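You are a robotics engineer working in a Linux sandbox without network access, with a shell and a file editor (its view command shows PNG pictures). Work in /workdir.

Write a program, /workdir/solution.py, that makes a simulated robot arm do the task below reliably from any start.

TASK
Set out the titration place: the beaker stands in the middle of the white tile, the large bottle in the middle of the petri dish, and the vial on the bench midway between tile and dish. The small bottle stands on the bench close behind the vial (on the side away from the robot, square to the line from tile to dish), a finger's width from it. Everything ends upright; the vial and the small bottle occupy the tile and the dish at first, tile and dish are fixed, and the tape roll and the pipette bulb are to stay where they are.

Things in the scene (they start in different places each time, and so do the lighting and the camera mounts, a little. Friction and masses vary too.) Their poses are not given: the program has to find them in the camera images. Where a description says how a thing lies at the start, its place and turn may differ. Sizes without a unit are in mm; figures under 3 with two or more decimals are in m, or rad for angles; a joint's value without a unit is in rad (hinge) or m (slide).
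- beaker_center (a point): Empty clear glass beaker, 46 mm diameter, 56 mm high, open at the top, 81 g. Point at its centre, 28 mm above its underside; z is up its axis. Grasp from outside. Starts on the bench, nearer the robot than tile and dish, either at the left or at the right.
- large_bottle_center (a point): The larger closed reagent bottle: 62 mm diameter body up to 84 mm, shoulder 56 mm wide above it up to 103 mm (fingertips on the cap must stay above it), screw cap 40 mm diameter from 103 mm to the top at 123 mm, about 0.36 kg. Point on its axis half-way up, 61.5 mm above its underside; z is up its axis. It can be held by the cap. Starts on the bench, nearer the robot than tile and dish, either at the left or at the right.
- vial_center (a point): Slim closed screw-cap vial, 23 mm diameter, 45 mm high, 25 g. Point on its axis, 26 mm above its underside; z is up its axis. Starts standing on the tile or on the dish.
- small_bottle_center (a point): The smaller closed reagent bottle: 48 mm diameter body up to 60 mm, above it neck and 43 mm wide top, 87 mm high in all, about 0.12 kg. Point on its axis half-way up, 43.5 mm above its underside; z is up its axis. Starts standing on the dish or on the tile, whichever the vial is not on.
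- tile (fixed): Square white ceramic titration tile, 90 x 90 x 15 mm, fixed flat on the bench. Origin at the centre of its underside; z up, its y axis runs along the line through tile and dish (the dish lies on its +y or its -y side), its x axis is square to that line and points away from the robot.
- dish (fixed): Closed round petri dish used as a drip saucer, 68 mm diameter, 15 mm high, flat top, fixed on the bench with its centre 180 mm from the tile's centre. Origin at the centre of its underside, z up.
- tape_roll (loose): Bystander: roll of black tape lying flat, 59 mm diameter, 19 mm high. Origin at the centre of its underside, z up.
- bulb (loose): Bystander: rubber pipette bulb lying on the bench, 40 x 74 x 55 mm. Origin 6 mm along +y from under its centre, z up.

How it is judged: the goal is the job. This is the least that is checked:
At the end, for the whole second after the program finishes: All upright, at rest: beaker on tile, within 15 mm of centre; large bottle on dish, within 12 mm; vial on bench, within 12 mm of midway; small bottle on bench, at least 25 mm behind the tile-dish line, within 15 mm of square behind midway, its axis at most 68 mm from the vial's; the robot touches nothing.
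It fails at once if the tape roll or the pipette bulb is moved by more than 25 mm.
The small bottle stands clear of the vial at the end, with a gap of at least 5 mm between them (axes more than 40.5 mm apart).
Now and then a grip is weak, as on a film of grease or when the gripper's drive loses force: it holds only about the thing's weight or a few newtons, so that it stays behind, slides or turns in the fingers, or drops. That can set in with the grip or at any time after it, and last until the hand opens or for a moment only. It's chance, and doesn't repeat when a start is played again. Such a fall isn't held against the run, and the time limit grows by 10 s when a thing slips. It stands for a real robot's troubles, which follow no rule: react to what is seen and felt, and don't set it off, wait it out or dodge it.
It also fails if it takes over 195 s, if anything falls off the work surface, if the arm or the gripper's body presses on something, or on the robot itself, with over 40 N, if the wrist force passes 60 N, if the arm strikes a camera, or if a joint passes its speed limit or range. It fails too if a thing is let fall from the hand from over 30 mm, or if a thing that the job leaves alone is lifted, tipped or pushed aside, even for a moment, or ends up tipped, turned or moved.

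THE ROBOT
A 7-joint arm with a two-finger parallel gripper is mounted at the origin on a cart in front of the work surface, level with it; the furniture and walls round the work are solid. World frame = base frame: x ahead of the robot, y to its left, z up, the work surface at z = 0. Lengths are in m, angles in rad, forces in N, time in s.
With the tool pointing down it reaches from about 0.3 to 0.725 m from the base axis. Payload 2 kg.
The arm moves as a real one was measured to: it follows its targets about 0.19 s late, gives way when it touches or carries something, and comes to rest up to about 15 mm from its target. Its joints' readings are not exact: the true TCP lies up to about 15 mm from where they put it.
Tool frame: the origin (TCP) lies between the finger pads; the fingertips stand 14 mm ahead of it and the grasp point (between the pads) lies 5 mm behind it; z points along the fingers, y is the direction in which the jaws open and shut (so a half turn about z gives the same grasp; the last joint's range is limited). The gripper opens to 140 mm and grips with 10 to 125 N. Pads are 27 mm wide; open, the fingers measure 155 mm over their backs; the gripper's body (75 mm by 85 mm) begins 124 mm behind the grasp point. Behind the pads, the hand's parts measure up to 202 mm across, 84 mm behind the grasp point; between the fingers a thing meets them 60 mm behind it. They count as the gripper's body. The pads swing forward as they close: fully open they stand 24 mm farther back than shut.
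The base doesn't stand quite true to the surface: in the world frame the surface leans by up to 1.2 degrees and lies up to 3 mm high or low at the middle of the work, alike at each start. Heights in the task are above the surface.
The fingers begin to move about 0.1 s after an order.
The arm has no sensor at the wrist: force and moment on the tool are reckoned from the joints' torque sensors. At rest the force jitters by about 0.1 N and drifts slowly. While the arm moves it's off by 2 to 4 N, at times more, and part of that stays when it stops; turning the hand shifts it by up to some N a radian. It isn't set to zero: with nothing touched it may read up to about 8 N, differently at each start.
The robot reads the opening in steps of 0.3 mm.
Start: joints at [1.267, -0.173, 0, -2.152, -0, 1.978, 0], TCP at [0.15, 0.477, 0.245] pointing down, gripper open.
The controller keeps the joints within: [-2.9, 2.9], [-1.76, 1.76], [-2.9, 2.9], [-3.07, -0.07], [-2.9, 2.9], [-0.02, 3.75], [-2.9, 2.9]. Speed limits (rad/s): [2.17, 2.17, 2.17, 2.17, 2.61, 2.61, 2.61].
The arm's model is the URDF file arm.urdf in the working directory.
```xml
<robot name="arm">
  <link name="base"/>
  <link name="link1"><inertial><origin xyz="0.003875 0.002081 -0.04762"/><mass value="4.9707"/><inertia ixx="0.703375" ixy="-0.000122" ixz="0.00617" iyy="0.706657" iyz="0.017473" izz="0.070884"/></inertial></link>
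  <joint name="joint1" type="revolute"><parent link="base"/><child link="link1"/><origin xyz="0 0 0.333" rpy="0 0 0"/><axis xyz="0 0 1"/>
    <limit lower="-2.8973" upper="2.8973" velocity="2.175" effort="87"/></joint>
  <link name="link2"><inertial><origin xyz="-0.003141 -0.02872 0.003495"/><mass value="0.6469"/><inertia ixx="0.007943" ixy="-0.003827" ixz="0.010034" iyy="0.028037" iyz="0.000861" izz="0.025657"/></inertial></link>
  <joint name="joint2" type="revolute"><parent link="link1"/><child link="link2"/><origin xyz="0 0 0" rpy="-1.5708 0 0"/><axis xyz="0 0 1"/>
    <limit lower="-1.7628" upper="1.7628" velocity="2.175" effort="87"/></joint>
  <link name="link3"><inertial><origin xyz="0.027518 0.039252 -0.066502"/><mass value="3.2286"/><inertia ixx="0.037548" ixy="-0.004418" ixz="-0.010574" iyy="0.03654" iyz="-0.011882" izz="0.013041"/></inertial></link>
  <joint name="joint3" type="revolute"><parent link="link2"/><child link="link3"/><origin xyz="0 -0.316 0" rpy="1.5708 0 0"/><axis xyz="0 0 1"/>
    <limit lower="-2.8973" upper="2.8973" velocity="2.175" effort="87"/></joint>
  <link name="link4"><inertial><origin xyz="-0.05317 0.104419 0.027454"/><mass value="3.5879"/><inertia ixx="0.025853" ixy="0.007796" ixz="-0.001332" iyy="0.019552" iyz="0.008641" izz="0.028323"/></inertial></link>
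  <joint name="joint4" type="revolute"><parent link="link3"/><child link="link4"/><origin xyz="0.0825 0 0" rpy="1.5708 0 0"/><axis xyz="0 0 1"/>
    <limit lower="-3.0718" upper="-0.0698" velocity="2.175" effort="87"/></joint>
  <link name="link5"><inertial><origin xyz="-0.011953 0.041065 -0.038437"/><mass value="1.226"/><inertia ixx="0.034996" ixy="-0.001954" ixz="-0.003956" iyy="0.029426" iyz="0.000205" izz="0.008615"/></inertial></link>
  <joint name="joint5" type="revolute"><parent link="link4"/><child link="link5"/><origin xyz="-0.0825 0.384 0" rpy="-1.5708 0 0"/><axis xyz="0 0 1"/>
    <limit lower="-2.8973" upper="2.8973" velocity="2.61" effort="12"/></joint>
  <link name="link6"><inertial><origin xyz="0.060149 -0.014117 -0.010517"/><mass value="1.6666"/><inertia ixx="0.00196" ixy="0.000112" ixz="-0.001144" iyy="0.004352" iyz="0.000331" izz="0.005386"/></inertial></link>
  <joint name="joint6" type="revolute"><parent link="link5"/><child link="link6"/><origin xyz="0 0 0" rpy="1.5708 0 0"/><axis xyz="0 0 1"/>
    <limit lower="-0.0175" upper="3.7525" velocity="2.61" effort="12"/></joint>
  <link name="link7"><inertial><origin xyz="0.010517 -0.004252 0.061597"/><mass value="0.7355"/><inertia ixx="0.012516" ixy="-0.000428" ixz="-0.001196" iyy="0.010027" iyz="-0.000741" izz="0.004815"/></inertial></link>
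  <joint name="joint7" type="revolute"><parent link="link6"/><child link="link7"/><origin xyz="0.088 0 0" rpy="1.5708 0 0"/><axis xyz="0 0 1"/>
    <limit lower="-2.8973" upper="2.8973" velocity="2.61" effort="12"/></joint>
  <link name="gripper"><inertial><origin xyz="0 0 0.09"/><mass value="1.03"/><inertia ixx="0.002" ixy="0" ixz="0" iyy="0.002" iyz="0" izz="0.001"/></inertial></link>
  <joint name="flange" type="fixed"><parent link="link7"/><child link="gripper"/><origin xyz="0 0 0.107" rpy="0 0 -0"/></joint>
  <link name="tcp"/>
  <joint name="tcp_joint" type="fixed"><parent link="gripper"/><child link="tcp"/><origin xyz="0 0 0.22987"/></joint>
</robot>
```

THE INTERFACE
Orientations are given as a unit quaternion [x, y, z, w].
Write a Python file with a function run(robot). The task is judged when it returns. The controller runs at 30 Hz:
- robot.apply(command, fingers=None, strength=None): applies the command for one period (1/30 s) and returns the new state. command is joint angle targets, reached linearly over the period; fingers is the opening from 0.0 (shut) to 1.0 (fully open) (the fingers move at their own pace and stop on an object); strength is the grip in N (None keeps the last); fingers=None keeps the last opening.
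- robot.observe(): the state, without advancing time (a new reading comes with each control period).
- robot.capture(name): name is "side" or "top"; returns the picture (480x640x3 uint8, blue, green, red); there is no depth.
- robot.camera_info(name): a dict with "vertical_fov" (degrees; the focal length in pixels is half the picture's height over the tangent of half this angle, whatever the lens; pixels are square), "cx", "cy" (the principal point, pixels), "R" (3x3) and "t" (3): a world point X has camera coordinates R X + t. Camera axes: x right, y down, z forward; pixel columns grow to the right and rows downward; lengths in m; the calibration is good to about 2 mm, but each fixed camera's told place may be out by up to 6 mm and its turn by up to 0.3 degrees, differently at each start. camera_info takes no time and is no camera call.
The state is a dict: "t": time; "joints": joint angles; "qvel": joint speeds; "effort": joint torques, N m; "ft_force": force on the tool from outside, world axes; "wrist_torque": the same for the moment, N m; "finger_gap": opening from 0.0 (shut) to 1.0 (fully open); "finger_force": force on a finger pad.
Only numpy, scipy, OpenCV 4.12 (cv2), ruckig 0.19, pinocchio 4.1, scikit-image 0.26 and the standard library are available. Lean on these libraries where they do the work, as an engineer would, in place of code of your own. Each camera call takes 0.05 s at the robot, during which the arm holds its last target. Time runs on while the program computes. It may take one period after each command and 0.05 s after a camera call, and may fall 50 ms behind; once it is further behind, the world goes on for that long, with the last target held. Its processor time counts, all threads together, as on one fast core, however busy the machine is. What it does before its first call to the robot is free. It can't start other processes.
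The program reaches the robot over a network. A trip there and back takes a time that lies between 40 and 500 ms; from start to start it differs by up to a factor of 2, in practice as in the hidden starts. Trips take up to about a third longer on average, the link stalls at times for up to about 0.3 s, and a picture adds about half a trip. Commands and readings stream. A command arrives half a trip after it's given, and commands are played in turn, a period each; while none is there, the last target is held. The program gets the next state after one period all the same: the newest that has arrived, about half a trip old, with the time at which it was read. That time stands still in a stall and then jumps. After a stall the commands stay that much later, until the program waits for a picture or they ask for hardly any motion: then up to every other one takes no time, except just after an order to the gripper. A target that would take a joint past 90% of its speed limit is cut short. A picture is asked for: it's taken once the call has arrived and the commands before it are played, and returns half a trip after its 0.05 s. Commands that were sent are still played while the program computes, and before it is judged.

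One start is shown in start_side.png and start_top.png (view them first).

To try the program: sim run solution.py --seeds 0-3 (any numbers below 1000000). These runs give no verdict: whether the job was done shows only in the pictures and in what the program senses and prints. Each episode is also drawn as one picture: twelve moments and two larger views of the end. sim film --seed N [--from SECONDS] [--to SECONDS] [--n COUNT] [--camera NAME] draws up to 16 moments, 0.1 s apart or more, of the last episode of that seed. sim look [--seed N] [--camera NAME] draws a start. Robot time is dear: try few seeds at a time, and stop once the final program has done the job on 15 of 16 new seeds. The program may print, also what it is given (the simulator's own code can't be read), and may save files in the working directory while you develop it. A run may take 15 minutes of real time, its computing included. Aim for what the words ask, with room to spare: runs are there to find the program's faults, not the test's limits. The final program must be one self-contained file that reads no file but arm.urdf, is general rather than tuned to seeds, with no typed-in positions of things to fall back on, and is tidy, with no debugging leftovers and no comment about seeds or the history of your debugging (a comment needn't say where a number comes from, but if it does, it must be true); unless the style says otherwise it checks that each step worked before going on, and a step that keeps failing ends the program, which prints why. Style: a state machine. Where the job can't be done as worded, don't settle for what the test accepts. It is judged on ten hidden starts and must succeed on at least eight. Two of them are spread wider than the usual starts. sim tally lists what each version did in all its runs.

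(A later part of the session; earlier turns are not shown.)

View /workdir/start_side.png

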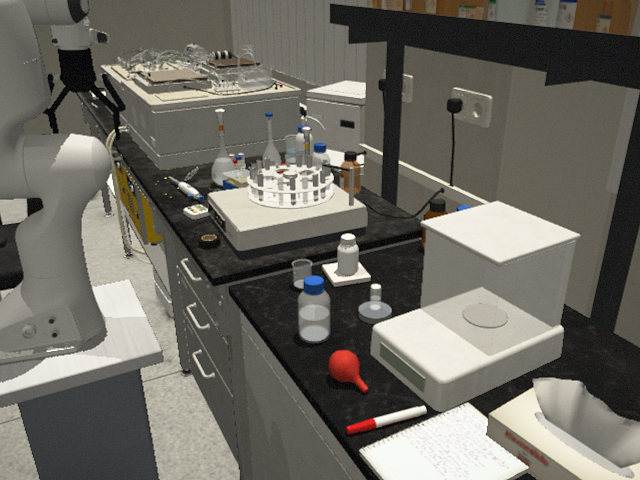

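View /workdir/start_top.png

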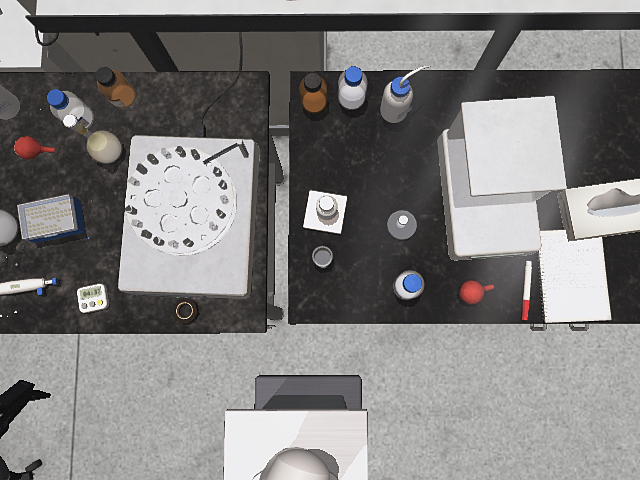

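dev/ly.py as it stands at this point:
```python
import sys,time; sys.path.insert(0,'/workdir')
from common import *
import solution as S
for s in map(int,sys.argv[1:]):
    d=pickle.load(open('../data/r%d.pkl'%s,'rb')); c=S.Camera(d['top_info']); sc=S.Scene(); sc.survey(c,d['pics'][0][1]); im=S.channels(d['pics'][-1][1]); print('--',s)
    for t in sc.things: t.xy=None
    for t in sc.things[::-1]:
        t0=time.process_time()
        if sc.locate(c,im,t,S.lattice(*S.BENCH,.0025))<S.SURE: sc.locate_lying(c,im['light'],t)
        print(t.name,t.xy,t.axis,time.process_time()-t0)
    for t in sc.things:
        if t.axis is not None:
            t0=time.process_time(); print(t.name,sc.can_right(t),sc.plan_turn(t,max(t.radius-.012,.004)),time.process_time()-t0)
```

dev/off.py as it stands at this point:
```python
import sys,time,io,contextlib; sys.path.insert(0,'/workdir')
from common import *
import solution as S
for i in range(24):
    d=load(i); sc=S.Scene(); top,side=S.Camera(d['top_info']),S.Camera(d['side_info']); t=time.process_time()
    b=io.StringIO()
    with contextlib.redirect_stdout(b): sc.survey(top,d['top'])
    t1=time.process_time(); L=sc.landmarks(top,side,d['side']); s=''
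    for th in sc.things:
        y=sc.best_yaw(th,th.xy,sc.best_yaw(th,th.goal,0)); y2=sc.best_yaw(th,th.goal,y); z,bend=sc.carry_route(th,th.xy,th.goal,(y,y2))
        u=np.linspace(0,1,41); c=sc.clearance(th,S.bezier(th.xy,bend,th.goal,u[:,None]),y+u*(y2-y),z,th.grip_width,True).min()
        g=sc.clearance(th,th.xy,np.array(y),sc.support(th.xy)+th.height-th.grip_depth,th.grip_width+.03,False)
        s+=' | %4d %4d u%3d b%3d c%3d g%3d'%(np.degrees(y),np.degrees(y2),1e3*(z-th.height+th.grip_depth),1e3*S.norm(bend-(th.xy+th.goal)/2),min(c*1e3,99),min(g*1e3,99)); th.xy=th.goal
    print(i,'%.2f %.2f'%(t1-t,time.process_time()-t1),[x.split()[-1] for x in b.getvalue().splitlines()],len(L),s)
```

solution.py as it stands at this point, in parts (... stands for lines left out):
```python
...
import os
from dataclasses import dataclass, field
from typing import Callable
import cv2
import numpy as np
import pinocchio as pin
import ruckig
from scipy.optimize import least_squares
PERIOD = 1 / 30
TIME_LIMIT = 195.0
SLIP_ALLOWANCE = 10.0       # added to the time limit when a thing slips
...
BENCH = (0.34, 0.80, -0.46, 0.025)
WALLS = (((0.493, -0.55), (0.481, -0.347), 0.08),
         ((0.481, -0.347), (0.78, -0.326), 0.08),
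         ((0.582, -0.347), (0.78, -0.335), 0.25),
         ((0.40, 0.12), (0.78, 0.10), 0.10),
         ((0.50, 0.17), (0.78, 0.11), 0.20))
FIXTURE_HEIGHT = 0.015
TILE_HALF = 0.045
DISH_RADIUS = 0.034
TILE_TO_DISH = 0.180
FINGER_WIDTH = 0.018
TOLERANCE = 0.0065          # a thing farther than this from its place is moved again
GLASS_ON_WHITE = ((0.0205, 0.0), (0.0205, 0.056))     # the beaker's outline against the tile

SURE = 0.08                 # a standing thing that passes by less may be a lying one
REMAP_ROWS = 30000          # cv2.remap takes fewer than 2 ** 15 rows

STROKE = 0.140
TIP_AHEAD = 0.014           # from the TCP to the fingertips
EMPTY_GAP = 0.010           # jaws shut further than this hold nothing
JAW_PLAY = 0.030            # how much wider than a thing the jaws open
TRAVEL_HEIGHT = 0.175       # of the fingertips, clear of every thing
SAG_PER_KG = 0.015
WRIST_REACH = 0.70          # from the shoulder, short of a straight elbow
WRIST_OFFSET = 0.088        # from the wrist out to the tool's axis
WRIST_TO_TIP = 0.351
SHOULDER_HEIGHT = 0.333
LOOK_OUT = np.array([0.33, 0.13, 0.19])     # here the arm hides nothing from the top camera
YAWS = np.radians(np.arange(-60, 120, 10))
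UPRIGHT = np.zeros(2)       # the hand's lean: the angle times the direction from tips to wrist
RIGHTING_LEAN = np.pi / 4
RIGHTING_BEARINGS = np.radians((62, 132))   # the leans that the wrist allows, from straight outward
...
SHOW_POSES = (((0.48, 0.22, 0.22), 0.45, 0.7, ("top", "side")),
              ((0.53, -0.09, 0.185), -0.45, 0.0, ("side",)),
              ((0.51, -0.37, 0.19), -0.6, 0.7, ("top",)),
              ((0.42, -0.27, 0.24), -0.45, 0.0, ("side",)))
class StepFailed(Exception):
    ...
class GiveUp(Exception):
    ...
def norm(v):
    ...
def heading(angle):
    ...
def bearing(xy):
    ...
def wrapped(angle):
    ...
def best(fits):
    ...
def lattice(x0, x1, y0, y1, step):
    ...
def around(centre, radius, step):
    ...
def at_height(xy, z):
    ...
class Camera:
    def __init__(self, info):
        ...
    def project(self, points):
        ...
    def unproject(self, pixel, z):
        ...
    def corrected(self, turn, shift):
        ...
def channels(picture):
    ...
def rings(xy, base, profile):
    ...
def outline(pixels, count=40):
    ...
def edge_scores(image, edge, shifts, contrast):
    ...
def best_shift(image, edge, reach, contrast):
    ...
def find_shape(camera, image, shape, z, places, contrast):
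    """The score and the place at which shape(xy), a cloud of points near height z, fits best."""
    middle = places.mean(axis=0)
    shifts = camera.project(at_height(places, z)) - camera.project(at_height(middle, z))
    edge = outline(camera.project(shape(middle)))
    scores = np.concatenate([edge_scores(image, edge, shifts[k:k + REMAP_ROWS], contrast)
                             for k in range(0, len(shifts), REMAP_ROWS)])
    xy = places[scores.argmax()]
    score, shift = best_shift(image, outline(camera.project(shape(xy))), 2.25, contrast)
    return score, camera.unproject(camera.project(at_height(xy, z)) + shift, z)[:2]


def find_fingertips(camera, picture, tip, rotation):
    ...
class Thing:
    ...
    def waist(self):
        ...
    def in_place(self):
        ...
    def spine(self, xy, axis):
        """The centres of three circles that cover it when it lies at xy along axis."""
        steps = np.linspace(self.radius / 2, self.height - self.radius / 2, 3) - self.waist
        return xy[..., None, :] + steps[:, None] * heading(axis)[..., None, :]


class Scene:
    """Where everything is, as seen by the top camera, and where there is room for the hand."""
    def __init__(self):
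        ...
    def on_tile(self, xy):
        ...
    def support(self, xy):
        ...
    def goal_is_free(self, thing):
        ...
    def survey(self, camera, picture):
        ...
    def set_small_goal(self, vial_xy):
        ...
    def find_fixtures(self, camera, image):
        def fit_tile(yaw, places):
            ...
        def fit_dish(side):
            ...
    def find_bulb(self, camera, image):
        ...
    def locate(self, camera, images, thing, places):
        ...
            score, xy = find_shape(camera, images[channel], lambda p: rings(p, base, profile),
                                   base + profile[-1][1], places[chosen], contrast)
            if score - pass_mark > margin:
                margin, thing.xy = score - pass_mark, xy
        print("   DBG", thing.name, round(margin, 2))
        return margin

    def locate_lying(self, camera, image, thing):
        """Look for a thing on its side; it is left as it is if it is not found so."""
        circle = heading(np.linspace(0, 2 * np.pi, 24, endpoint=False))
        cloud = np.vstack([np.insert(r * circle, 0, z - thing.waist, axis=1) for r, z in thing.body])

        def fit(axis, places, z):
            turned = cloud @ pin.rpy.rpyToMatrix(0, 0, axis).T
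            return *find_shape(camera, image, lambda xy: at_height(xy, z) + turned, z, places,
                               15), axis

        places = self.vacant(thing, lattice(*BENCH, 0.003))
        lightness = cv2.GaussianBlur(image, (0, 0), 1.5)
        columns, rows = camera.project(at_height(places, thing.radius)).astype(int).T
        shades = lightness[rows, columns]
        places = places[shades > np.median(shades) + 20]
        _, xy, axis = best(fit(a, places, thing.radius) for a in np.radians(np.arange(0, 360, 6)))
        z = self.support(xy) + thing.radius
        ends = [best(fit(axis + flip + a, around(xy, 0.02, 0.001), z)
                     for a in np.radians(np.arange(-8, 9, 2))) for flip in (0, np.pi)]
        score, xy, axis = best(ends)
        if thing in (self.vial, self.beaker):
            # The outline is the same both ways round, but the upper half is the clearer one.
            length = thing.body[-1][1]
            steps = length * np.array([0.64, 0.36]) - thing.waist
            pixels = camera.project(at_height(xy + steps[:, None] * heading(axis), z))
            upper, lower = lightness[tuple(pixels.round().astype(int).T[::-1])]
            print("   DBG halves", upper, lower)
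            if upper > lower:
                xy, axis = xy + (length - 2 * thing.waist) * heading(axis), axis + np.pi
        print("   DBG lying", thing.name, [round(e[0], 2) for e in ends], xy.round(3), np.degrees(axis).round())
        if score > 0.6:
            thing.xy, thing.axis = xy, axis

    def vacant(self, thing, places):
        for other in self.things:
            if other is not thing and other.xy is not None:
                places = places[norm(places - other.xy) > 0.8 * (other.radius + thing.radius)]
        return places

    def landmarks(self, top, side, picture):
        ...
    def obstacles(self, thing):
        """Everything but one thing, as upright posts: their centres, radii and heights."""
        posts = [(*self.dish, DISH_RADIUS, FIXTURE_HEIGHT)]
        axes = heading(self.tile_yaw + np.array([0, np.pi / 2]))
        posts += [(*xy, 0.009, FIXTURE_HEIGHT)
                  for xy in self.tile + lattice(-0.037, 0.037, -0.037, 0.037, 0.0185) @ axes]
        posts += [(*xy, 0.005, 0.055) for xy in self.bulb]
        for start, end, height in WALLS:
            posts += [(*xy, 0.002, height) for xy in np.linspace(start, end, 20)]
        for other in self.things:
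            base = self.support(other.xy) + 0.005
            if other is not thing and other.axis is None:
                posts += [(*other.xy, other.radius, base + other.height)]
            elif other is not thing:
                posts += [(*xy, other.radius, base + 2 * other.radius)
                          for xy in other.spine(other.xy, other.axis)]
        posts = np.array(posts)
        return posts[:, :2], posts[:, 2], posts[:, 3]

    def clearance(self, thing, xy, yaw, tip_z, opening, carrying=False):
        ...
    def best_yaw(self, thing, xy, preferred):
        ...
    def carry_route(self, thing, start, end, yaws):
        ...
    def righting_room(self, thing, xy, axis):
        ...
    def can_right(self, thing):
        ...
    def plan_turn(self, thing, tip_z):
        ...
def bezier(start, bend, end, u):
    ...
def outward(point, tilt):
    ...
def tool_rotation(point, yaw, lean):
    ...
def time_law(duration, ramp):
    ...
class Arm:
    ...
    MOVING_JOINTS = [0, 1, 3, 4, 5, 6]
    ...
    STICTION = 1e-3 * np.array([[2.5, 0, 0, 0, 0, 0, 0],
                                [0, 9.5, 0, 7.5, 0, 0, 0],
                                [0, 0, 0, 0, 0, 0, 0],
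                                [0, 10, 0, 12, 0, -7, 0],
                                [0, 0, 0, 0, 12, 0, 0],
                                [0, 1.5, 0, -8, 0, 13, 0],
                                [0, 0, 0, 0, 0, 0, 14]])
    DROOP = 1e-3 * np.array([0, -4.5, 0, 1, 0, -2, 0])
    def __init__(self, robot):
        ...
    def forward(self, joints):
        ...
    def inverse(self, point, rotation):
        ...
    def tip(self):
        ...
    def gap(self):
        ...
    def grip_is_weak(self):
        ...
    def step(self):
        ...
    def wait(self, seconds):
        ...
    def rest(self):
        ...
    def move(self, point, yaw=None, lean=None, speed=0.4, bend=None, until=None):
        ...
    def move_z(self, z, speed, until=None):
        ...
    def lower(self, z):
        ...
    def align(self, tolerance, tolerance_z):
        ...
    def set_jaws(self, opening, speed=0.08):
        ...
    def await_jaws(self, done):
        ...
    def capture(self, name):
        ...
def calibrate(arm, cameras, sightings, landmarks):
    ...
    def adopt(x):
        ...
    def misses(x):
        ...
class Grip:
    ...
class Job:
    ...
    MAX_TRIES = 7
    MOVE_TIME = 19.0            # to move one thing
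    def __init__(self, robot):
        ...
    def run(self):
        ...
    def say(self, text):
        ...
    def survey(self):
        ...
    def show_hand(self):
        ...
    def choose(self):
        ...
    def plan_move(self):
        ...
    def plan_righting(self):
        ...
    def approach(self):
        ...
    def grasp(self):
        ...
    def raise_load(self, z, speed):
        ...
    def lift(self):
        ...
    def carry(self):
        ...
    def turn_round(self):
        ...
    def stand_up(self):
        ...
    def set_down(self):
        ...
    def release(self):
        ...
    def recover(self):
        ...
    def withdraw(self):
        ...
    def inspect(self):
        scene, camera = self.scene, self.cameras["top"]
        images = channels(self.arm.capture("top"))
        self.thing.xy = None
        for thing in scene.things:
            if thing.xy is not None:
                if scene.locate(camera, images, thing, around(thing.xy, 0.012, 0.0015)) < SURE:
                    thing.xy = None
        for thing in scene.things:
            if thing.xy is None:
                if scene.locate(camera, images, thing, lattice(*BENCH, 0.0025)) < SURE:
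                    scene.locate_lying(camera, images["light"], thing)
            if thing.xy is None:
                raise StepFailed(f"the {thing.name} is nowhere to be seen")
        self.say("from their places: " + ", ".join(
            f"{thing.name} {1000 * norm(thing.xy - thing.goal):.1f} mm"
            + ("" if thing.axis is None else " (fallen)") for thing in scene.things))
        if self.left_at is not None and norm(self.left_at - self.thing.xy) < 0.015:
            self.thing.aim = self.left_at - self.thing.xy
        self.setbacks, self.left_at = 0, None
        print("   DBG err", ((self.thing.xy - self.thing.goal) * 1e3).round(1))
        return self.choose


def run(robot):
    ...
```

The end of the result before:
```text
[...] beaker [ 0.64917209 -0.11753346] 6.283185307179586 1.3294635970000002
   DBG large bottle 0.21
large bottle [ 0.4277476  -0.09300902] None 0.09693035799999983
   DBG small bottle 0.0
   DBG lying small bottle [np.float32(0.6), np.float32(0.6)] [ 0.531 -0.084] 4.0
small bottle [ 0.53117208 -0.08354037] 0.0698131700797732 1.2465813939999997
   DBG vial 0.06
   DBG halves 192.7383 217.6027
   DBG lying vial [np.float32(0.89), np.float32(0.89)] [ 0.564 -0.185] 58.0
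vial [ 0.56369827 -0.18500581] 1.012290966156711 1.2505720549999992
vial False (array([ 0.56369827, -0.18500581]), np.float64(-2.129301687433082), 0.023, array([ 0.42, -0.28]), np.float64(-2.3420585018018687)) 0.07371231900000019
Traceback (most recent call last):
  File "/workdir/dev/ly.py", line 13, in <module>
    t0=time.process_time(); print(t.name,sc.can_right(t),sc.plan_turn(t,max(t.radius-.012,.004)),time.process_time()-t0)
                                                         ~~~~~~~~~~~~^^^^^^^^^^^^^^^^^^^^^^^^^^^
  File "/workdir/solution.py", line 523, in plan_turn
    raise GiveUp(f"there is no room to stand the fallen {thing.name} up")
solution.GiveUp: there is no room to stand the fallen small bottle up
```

```bash
cd /workdir; python3 - <<'E'
s=open('solution.py').read()
def rep(a,b):
    global s
    assert s.count(a)==1,(a,s.count(a)); s=s.replace(a,b)
def between(a,b,new):
    global s
    i=s.index(a); j=s.index(b,i); s=s[:i]+new+s[j:]
between("    middle = places.mean(axis=0)","    score, shift = best_shift(image, outline(camera.project(shape(xy)))",'''    # The outline changes with the line of sight, so each patch of places gets its own.
    patches = np.floor((places - places.min(axis=0)) / 0.125) @ [1, 100]
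    fits = []
    for patch in (places[patches == k] for k in np.unique(patches)):
        middle = patch.mean(axis=0)
        shifts = camera.project(at_height(patch, z)) - camera.project(at_height(middle, z))
        scores = edge_scores(image, outline(camera.project(shape(middle))), shifts, contrast)
        fits.append((scores.max(), patch[scores.argmax()]))
    xy = best(fits)[1]
''')
rep("REMAP_ROWS = 30000          # cv2.remap takes fewer than 2 ** 15 rows\n","")
rep("SURE = 0.08 ","SURE = 0.12 ")
rep('''    def locate_lying(self, camera, image, thing):
        """Look for a thing on its side; it is left as it is if it is not found so."""''','''    def locate_lying(self, camera, image, thing, margin):
        """Look for a thing on its side, and believe it if its score passes by more than margin."""''')
rep("        if score > 0.6:\n","        if score - 0.65 > margin:\n")
rep('''                if scene.locate(camera, images, thing, lattice(*BENCH, 0.0025)) < SURE:
                    scene.locate_lying(camera, images["light"], thing)
''','''                margin = scene.locate(camera, images, thing, lattice(*BENCH, 0.0025))
                if margin < SURE:
                    scene.locate_lying(camera, images["light"], thing, margin)
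''')
rep("around(thing.xy, 0.012, 0.0015)) < SURE:","around(thing.xy, 0.012, 0.0015)) < SURE / 2:")
rep('''                places = places[norm(places - other.xy) > 0.8 * (other.radius + thing.radius)]
''','''                for xy in other.footprint():
                    places = places[norm(places - xy) > 0.8 * (other.radius + thing.radius)]
''')
rep('''        return xy[..., None, :] + steps[:, None] * heading(axis)[..., None, :]
''','''        return xy[..., None, :] + steps[:, None] * heading(axis)[..., None, :]

    def footprint(self):
        return self.xy[None] if self.axis is None else self.spine(self.xy, self.axis)
''')
between("            base = self.support(other.xy) + 0.005\n","        posts = np.array(posts)",'''            if other is not thing:
                top = other.height if other.axis is None else 2 * other.radius
                posts += [(*xy, other.radius, self.support(other.xy) + top + 0.005)
                          for xy in other.footprint()]
''')
rep("np.radians(np.arange(0, 360, 6))","np.radians(np.arange(0, 360, 8))")
open('solution.py','w').write(s)
E
cd dev; sed -i 's/if sc.locate(c,im,t,S.lattice(\*S.BENCH,.0025))<S.SURE: sc.locate_lying(c,im\[.light.\],t)/m=sc.locate(c,im,t,S.lattice(*S.BENCH,.0025)); sc.locate_lying(c,im["light"],t,m)/' ly.py; python3 ly.py 20 21 12; sed -i 's/,False)$/)/' off.py; python3 off.py | cut -c1-220
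```

```text
   DBG large bottle 0.22
   DBG beaker 0.16
   DBG small bottle 0.13
   DBG vial 0.18
-- 20
   DBG beaker 0.15
   DBG halves 242.38562 242.36218
   DBG lying beaker [np.float32(0.72), np.float32(0.73)] [ 0.649 -0.117] 360.0
beaker [ 0.38172334 -0.27291455] None 0.8791490820000003
   DBG large bottle 0.21
   DBG lying large bottle [np.float32(0.46), np.float32(0.41)] [ 0.549 -0.116] 270.0
large bottle [ 0.42791188 -0.09292845] None 0.8451292370000001
   DBG small bottle 0.0
   DBG lying small bottle [np.float32(0.86), np.float32(0.7)] [ 0.661 -0.113] 0.0
small bottle [ 0.66074919 -0.11303291] 0.0 0.8828887049999996
   DBG vial 0.0
   DBG halves 192.7383 217.6027
   DBG lying vial [np.float32(0.89), np.float32(0.89)] [ 0.564 -0.185] 418.0
vial [ 0.56355116 -0.18507434] 7.2954762733362974 0.7935307610000004
vial False (array([ 0.56355116, -0.18507434]), np.float64(-2.1293016874330815), 0.023, array([ 0.44, -0.24]), np.float64(-2.5588352390334386)) 0.08354961099999958
small bottle False (array([ 0.66074919, -0.11303291]), np.float64(-8.326672684688674e-17), 0.048, array([ 0.64, -0.18]), np.float64(0.8079366851168261)) 0.07189922500000012
   DBG large bottle 0.21
   DBG beaker 0.19
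   DBG small bottle 0.17
   DBG vial 0.2
-- 21
   DBG beaker 0.19
   DBG halves 172.41568 173.98032
   DBG lying beaker [np.float32(0.58), np.float32(0.58)] [ 0.739 -0.367] 364.0
beaker [ 0.49682525 -0.27750154] None 0.881254932
   DBG large bottle 0.21
   DBG lying large bottle [np.float32(0.54), np.float32(0.5)] [ 0.708 -0.358] 184.0
large bottle [ 0.44188661 -0.06346845] None 0.8827531080000002
   DBG small bottle 0.18
   DBG lying small bottle [np.float32(0.6), np.float32(0.61)] [ 0.641 -0.083] 252.0
small bottle [ 0.6289981  -0.26772202] None 0.8273369160000001
   DBG vial 0.0
   DBG halves 188.02327 215.10454
   DBG lying vial [np.float32(0.89), np.float32(0.89)] [ 0.648 -0.226] 324.0
vial [ 0.64804206 -0.22621953] 5.654866776461628 0.7850665669999994
0 0.62 0.87 ['0.18', '0.2', '0.21', '0.18'] 3  |   50   50 u 41 b  0 c 39 g 35 |    0    0 u 40 b 55 c 18 g 94 |  -50  -50 u 36 b  0 c 47 g 99 |  -50  -50 u 41 b  0 c 50 g 99
1 0.62 0.83 ['0.21', '0.2', '0.12', '0.16'] 3  |  -59  -59 u 41 b  0 c 44 g 47 |    0    0 u 40 b 49 c 18 g 99 |    0    0 u 36 b  0 c 41 g 99 |   50   50 u 41 b  0 c 35 g 47
2 0.61 0.84 ['0.21', '0.2', '0.17', '0.15'] 2  |  100  100 u 41 b  0 c 42 g 40 |    0    0 u 40 b 49 c 17 g 35 |    0    0 u 36 b111 c 26 g 99 |  -50  -50 u 41 b 90 c 27 g 81
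3 0.61 0.78 ['0.17', '0.19', '0.2', '0.18'] 2  |  -59  -59 u 41 b  0 c 44 g 99 |   90   90 u 40 b 55 c 17 g 39 |   90   90 u 36 b  0 c 33 g 66 |  -29  -29 u 41 b  0 c 55 g 99
4 0.59 0.73 ['0.22', '0.19', '0.17', '0.18'] 3  |   50   50 u 41 b  0 c 42 g 42 |    0    0 u 40 b 55 c 17 g 70 |    0    0 u 36 b 55 c 40 g 85 |   20   20 u 41 b  0 c 49 g 43
5 0.59 0.77 ['0.14', '0.2', '0.25', '0.2'] 3  |   59   59 u 41 b  0 c 46 g 98 |    0    0 u 40 b 49 c 18 g 37 |    0    0 u 36 b 99 c 32 g 92 |   50   50 u 41 b  0 c 34 g 85
6 0.58 0.76 ['0.2', '0.17', '0.24', '0.2'] 3  |  -59  -59 u 41 b  0 c 40 g 40 |    0    0 u 40 b 49 c 17 g 99 |  -50  -50 u 36 b  0 c 47 g 99 |  -40  -40 u 41 b  0 c 55 g 99
7 0.59 0.82 ['0.16', '0.2', '0.26', '0.2'] 3  |   70   70 u 41 b  0 c 47 g 41 |    0    0 u 40 b 55 c 17 g 99 |  -59  -59 u 36 b  0 c 48 g 99 |  -50  -50 u 41 b  0 c 33 g 67
8 0.59 0.80 ['0.18', '0.19', '0.19', '0.15'] 3  |  -59  -59 u 41 b  0 c 43 g 63 |   90   90 u 40 b 49 c 18 g 42 |   90   90 u 36 b  0 c 31 g 99 |  -29  -29 u 41 b  0 c 41 g 57
9 0.59 0.82 ['0.21', '0.19', '0.18', '0.2'] 3  |  -59  -59 u 41 b  0 c 43 g 45 |  100  100 u 40 b 49 c 18 g 35 |   90   90 u 95 b  0 c 34 g 99 |  -29  -29 u 41 b  0 c 50 g 94
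10 0.61 0.89 ['0.18', '0.19', '0.26', '0.18'] 3  |   59   59 u 41 b  0 c 44 g 96 |    0    0 u 40 b 49 c 18 g 53 |    0    0 u 95 b  0 c 34 g 98 |   29   29 u 41 b  0 c 44 g 77
11 0.60 0.85 ['0.17', '0.19', '0.17', '0.13'] 2  |   80   80 u 41 b  0 c 46 g 43 |    0    0 u 40 b 55 c 18 g 99 |    0    0 u 95 b  0 c 40 g 99 |   20   80 u 41 b 55 c 31 g 39
12 0.63 0.79 ['0.16', '0.2', '0.15', '0.17'] 3  |   59   59 u 41 b  0 c 42 g 78 |  -29  -29 u 40 b 49 c 17 g 48 |  -20  -20 u 36 b  0 c 47 g 99 |  -50  -50 u 41 b  0 c 42 g 71
13 0.59 0.86 ['0.14', '0.18', '0.26', '0.17'] 3  |  -40  -40 u 41 b  0 c 35 g 53 |    0    0 u 40 b 55 c 17 g 51 |    0    0 u 95 b  0 c 41 g 99 |   50   50 u 41 b 25 c 28 g 34
14 0.59 0.84 ['0.21', '0.2', '0.26', '0.19'] 3  |  -50  -50 u 41 b  0 c 44 g 46 |    0    0 u 40 b 49 c 18 g 84 |  -50  -50 u 95 b  0 c 40 g 99 |  -29  -29 u 41 b  0 c 36 g 71
15 0.61 0.82 ['0.2', '0.18', '0.15', '0.18'] 2  |   59   59 u 41 b  0 c 44 g 99 |    0    0 u 40 b 35 c 18 g 37 |   10   10 u 36 b  0 c 47 g 99 |  -50  -50 u 41 b  0 c 36 g 73
16 0.60 0.72 ['0.2', '0.2', '0.21', '0.19'] 3  |   50   59 u 41 b  0 c 42 g 44 |    0    0 u 40 b 49 c 18 g 32 |    0    0 u 36 b  0 c 47 g 99 |   59   59 u 41 b 49 c 33 g 71
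17 0.61 0.71 ['0.16', '0.18', '0.26', '0.2'] 3  |   59   59 u 41 b  0 c 41 g 42 |    0    0 u 40 b 49 c 17 g 81 |    0    0 u 36 b  0 c 47 g 99 |  -40  -40 u 41 b  0 c 49 g 95
18 0.62 0.81 ['0.17', '0.2', '0.26', '0.17'] 3  |   80   80 u 41 b  0 c 43 g 40 |    0    0 u 40 b 55 c 17 g 99 |  -20  -20 u 36 b  0 c 30 g 99 |  -50  -50 u 41 b  0 c 54 g 99
19 0.61 0.77 ['0.19', '0.19', '0.17', '0.18'] 3  |   59   59 u 41 b  0 c 44 g 78 |    0    0 u 40 b 35 c 17 g 63 |    0    0 u 36 b  0 c 47 g 99 |  -50  -50 u 41 b  0 c 47 g 94
20 0.60 0.74 ['0.22', '0.16', '0.13', '0.18'] 3  |  110  110 u 41 b  0 c 27 g 25 |    0    0 u 40 b 49 c 17 g 60 |  -50  -50 u 36 b 55 c 22 g 99 |  -40  -40 u 41 b 35 c 28 g 81
21 0.60 0.86 ['0.21', '0.19', '0.17', '0.2'] 3  |   59   59 u 41 b  0 c 45 g 99 |   90   90 u 40 b 49 c 18 g 29 |   90   90 u 36 b  0 c 31 g 99 |  -50  -50 u 41 b 55 c 33 g 24
22 0.59 0.85 ['0.21', '0.2', '0.25', '0.19'] 3  |  -59  -59 u 41 b  0 c 41 g 35 |    0    0 u 40 b 49 c 18 g 65 |   80   80 u 36 b 75 c 28 g 99 |  -59  -59 u 41 b  0 c 29 g 32
23 0.59 0.78 ['0.2', '0.19', '0.13', '0.18'] 3  |   40   40 u 41 b  0 c 36 g 99 |  -50  -50 u 40 b 49 c 17 g 43 |  -40  -40 u 36 b  0 c 47 g 99 |  -50  -50 u 41 b  0 c 29 g 46
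Traceback (most recent call last):
  File "/workdir/dev/ly.py", line 13, in <module>
    t0=time.process_time(); print(t.name,sc.can_right(t),sc.plan_turn(t,max(t.radius-.012,.004)),time.process_time()-t0)
                                                         ~~~~~~~~~~~~^^^^^^^^^^^^^^^^^^^^^^^^^^^
  File "/workdir/solution.py", line 527, in plan_turn
    raise GiveUp(f"there is no room to stand the fallen {thing.name} up")
solution.GiveUp: there is no room to stand the fallen vial up
```

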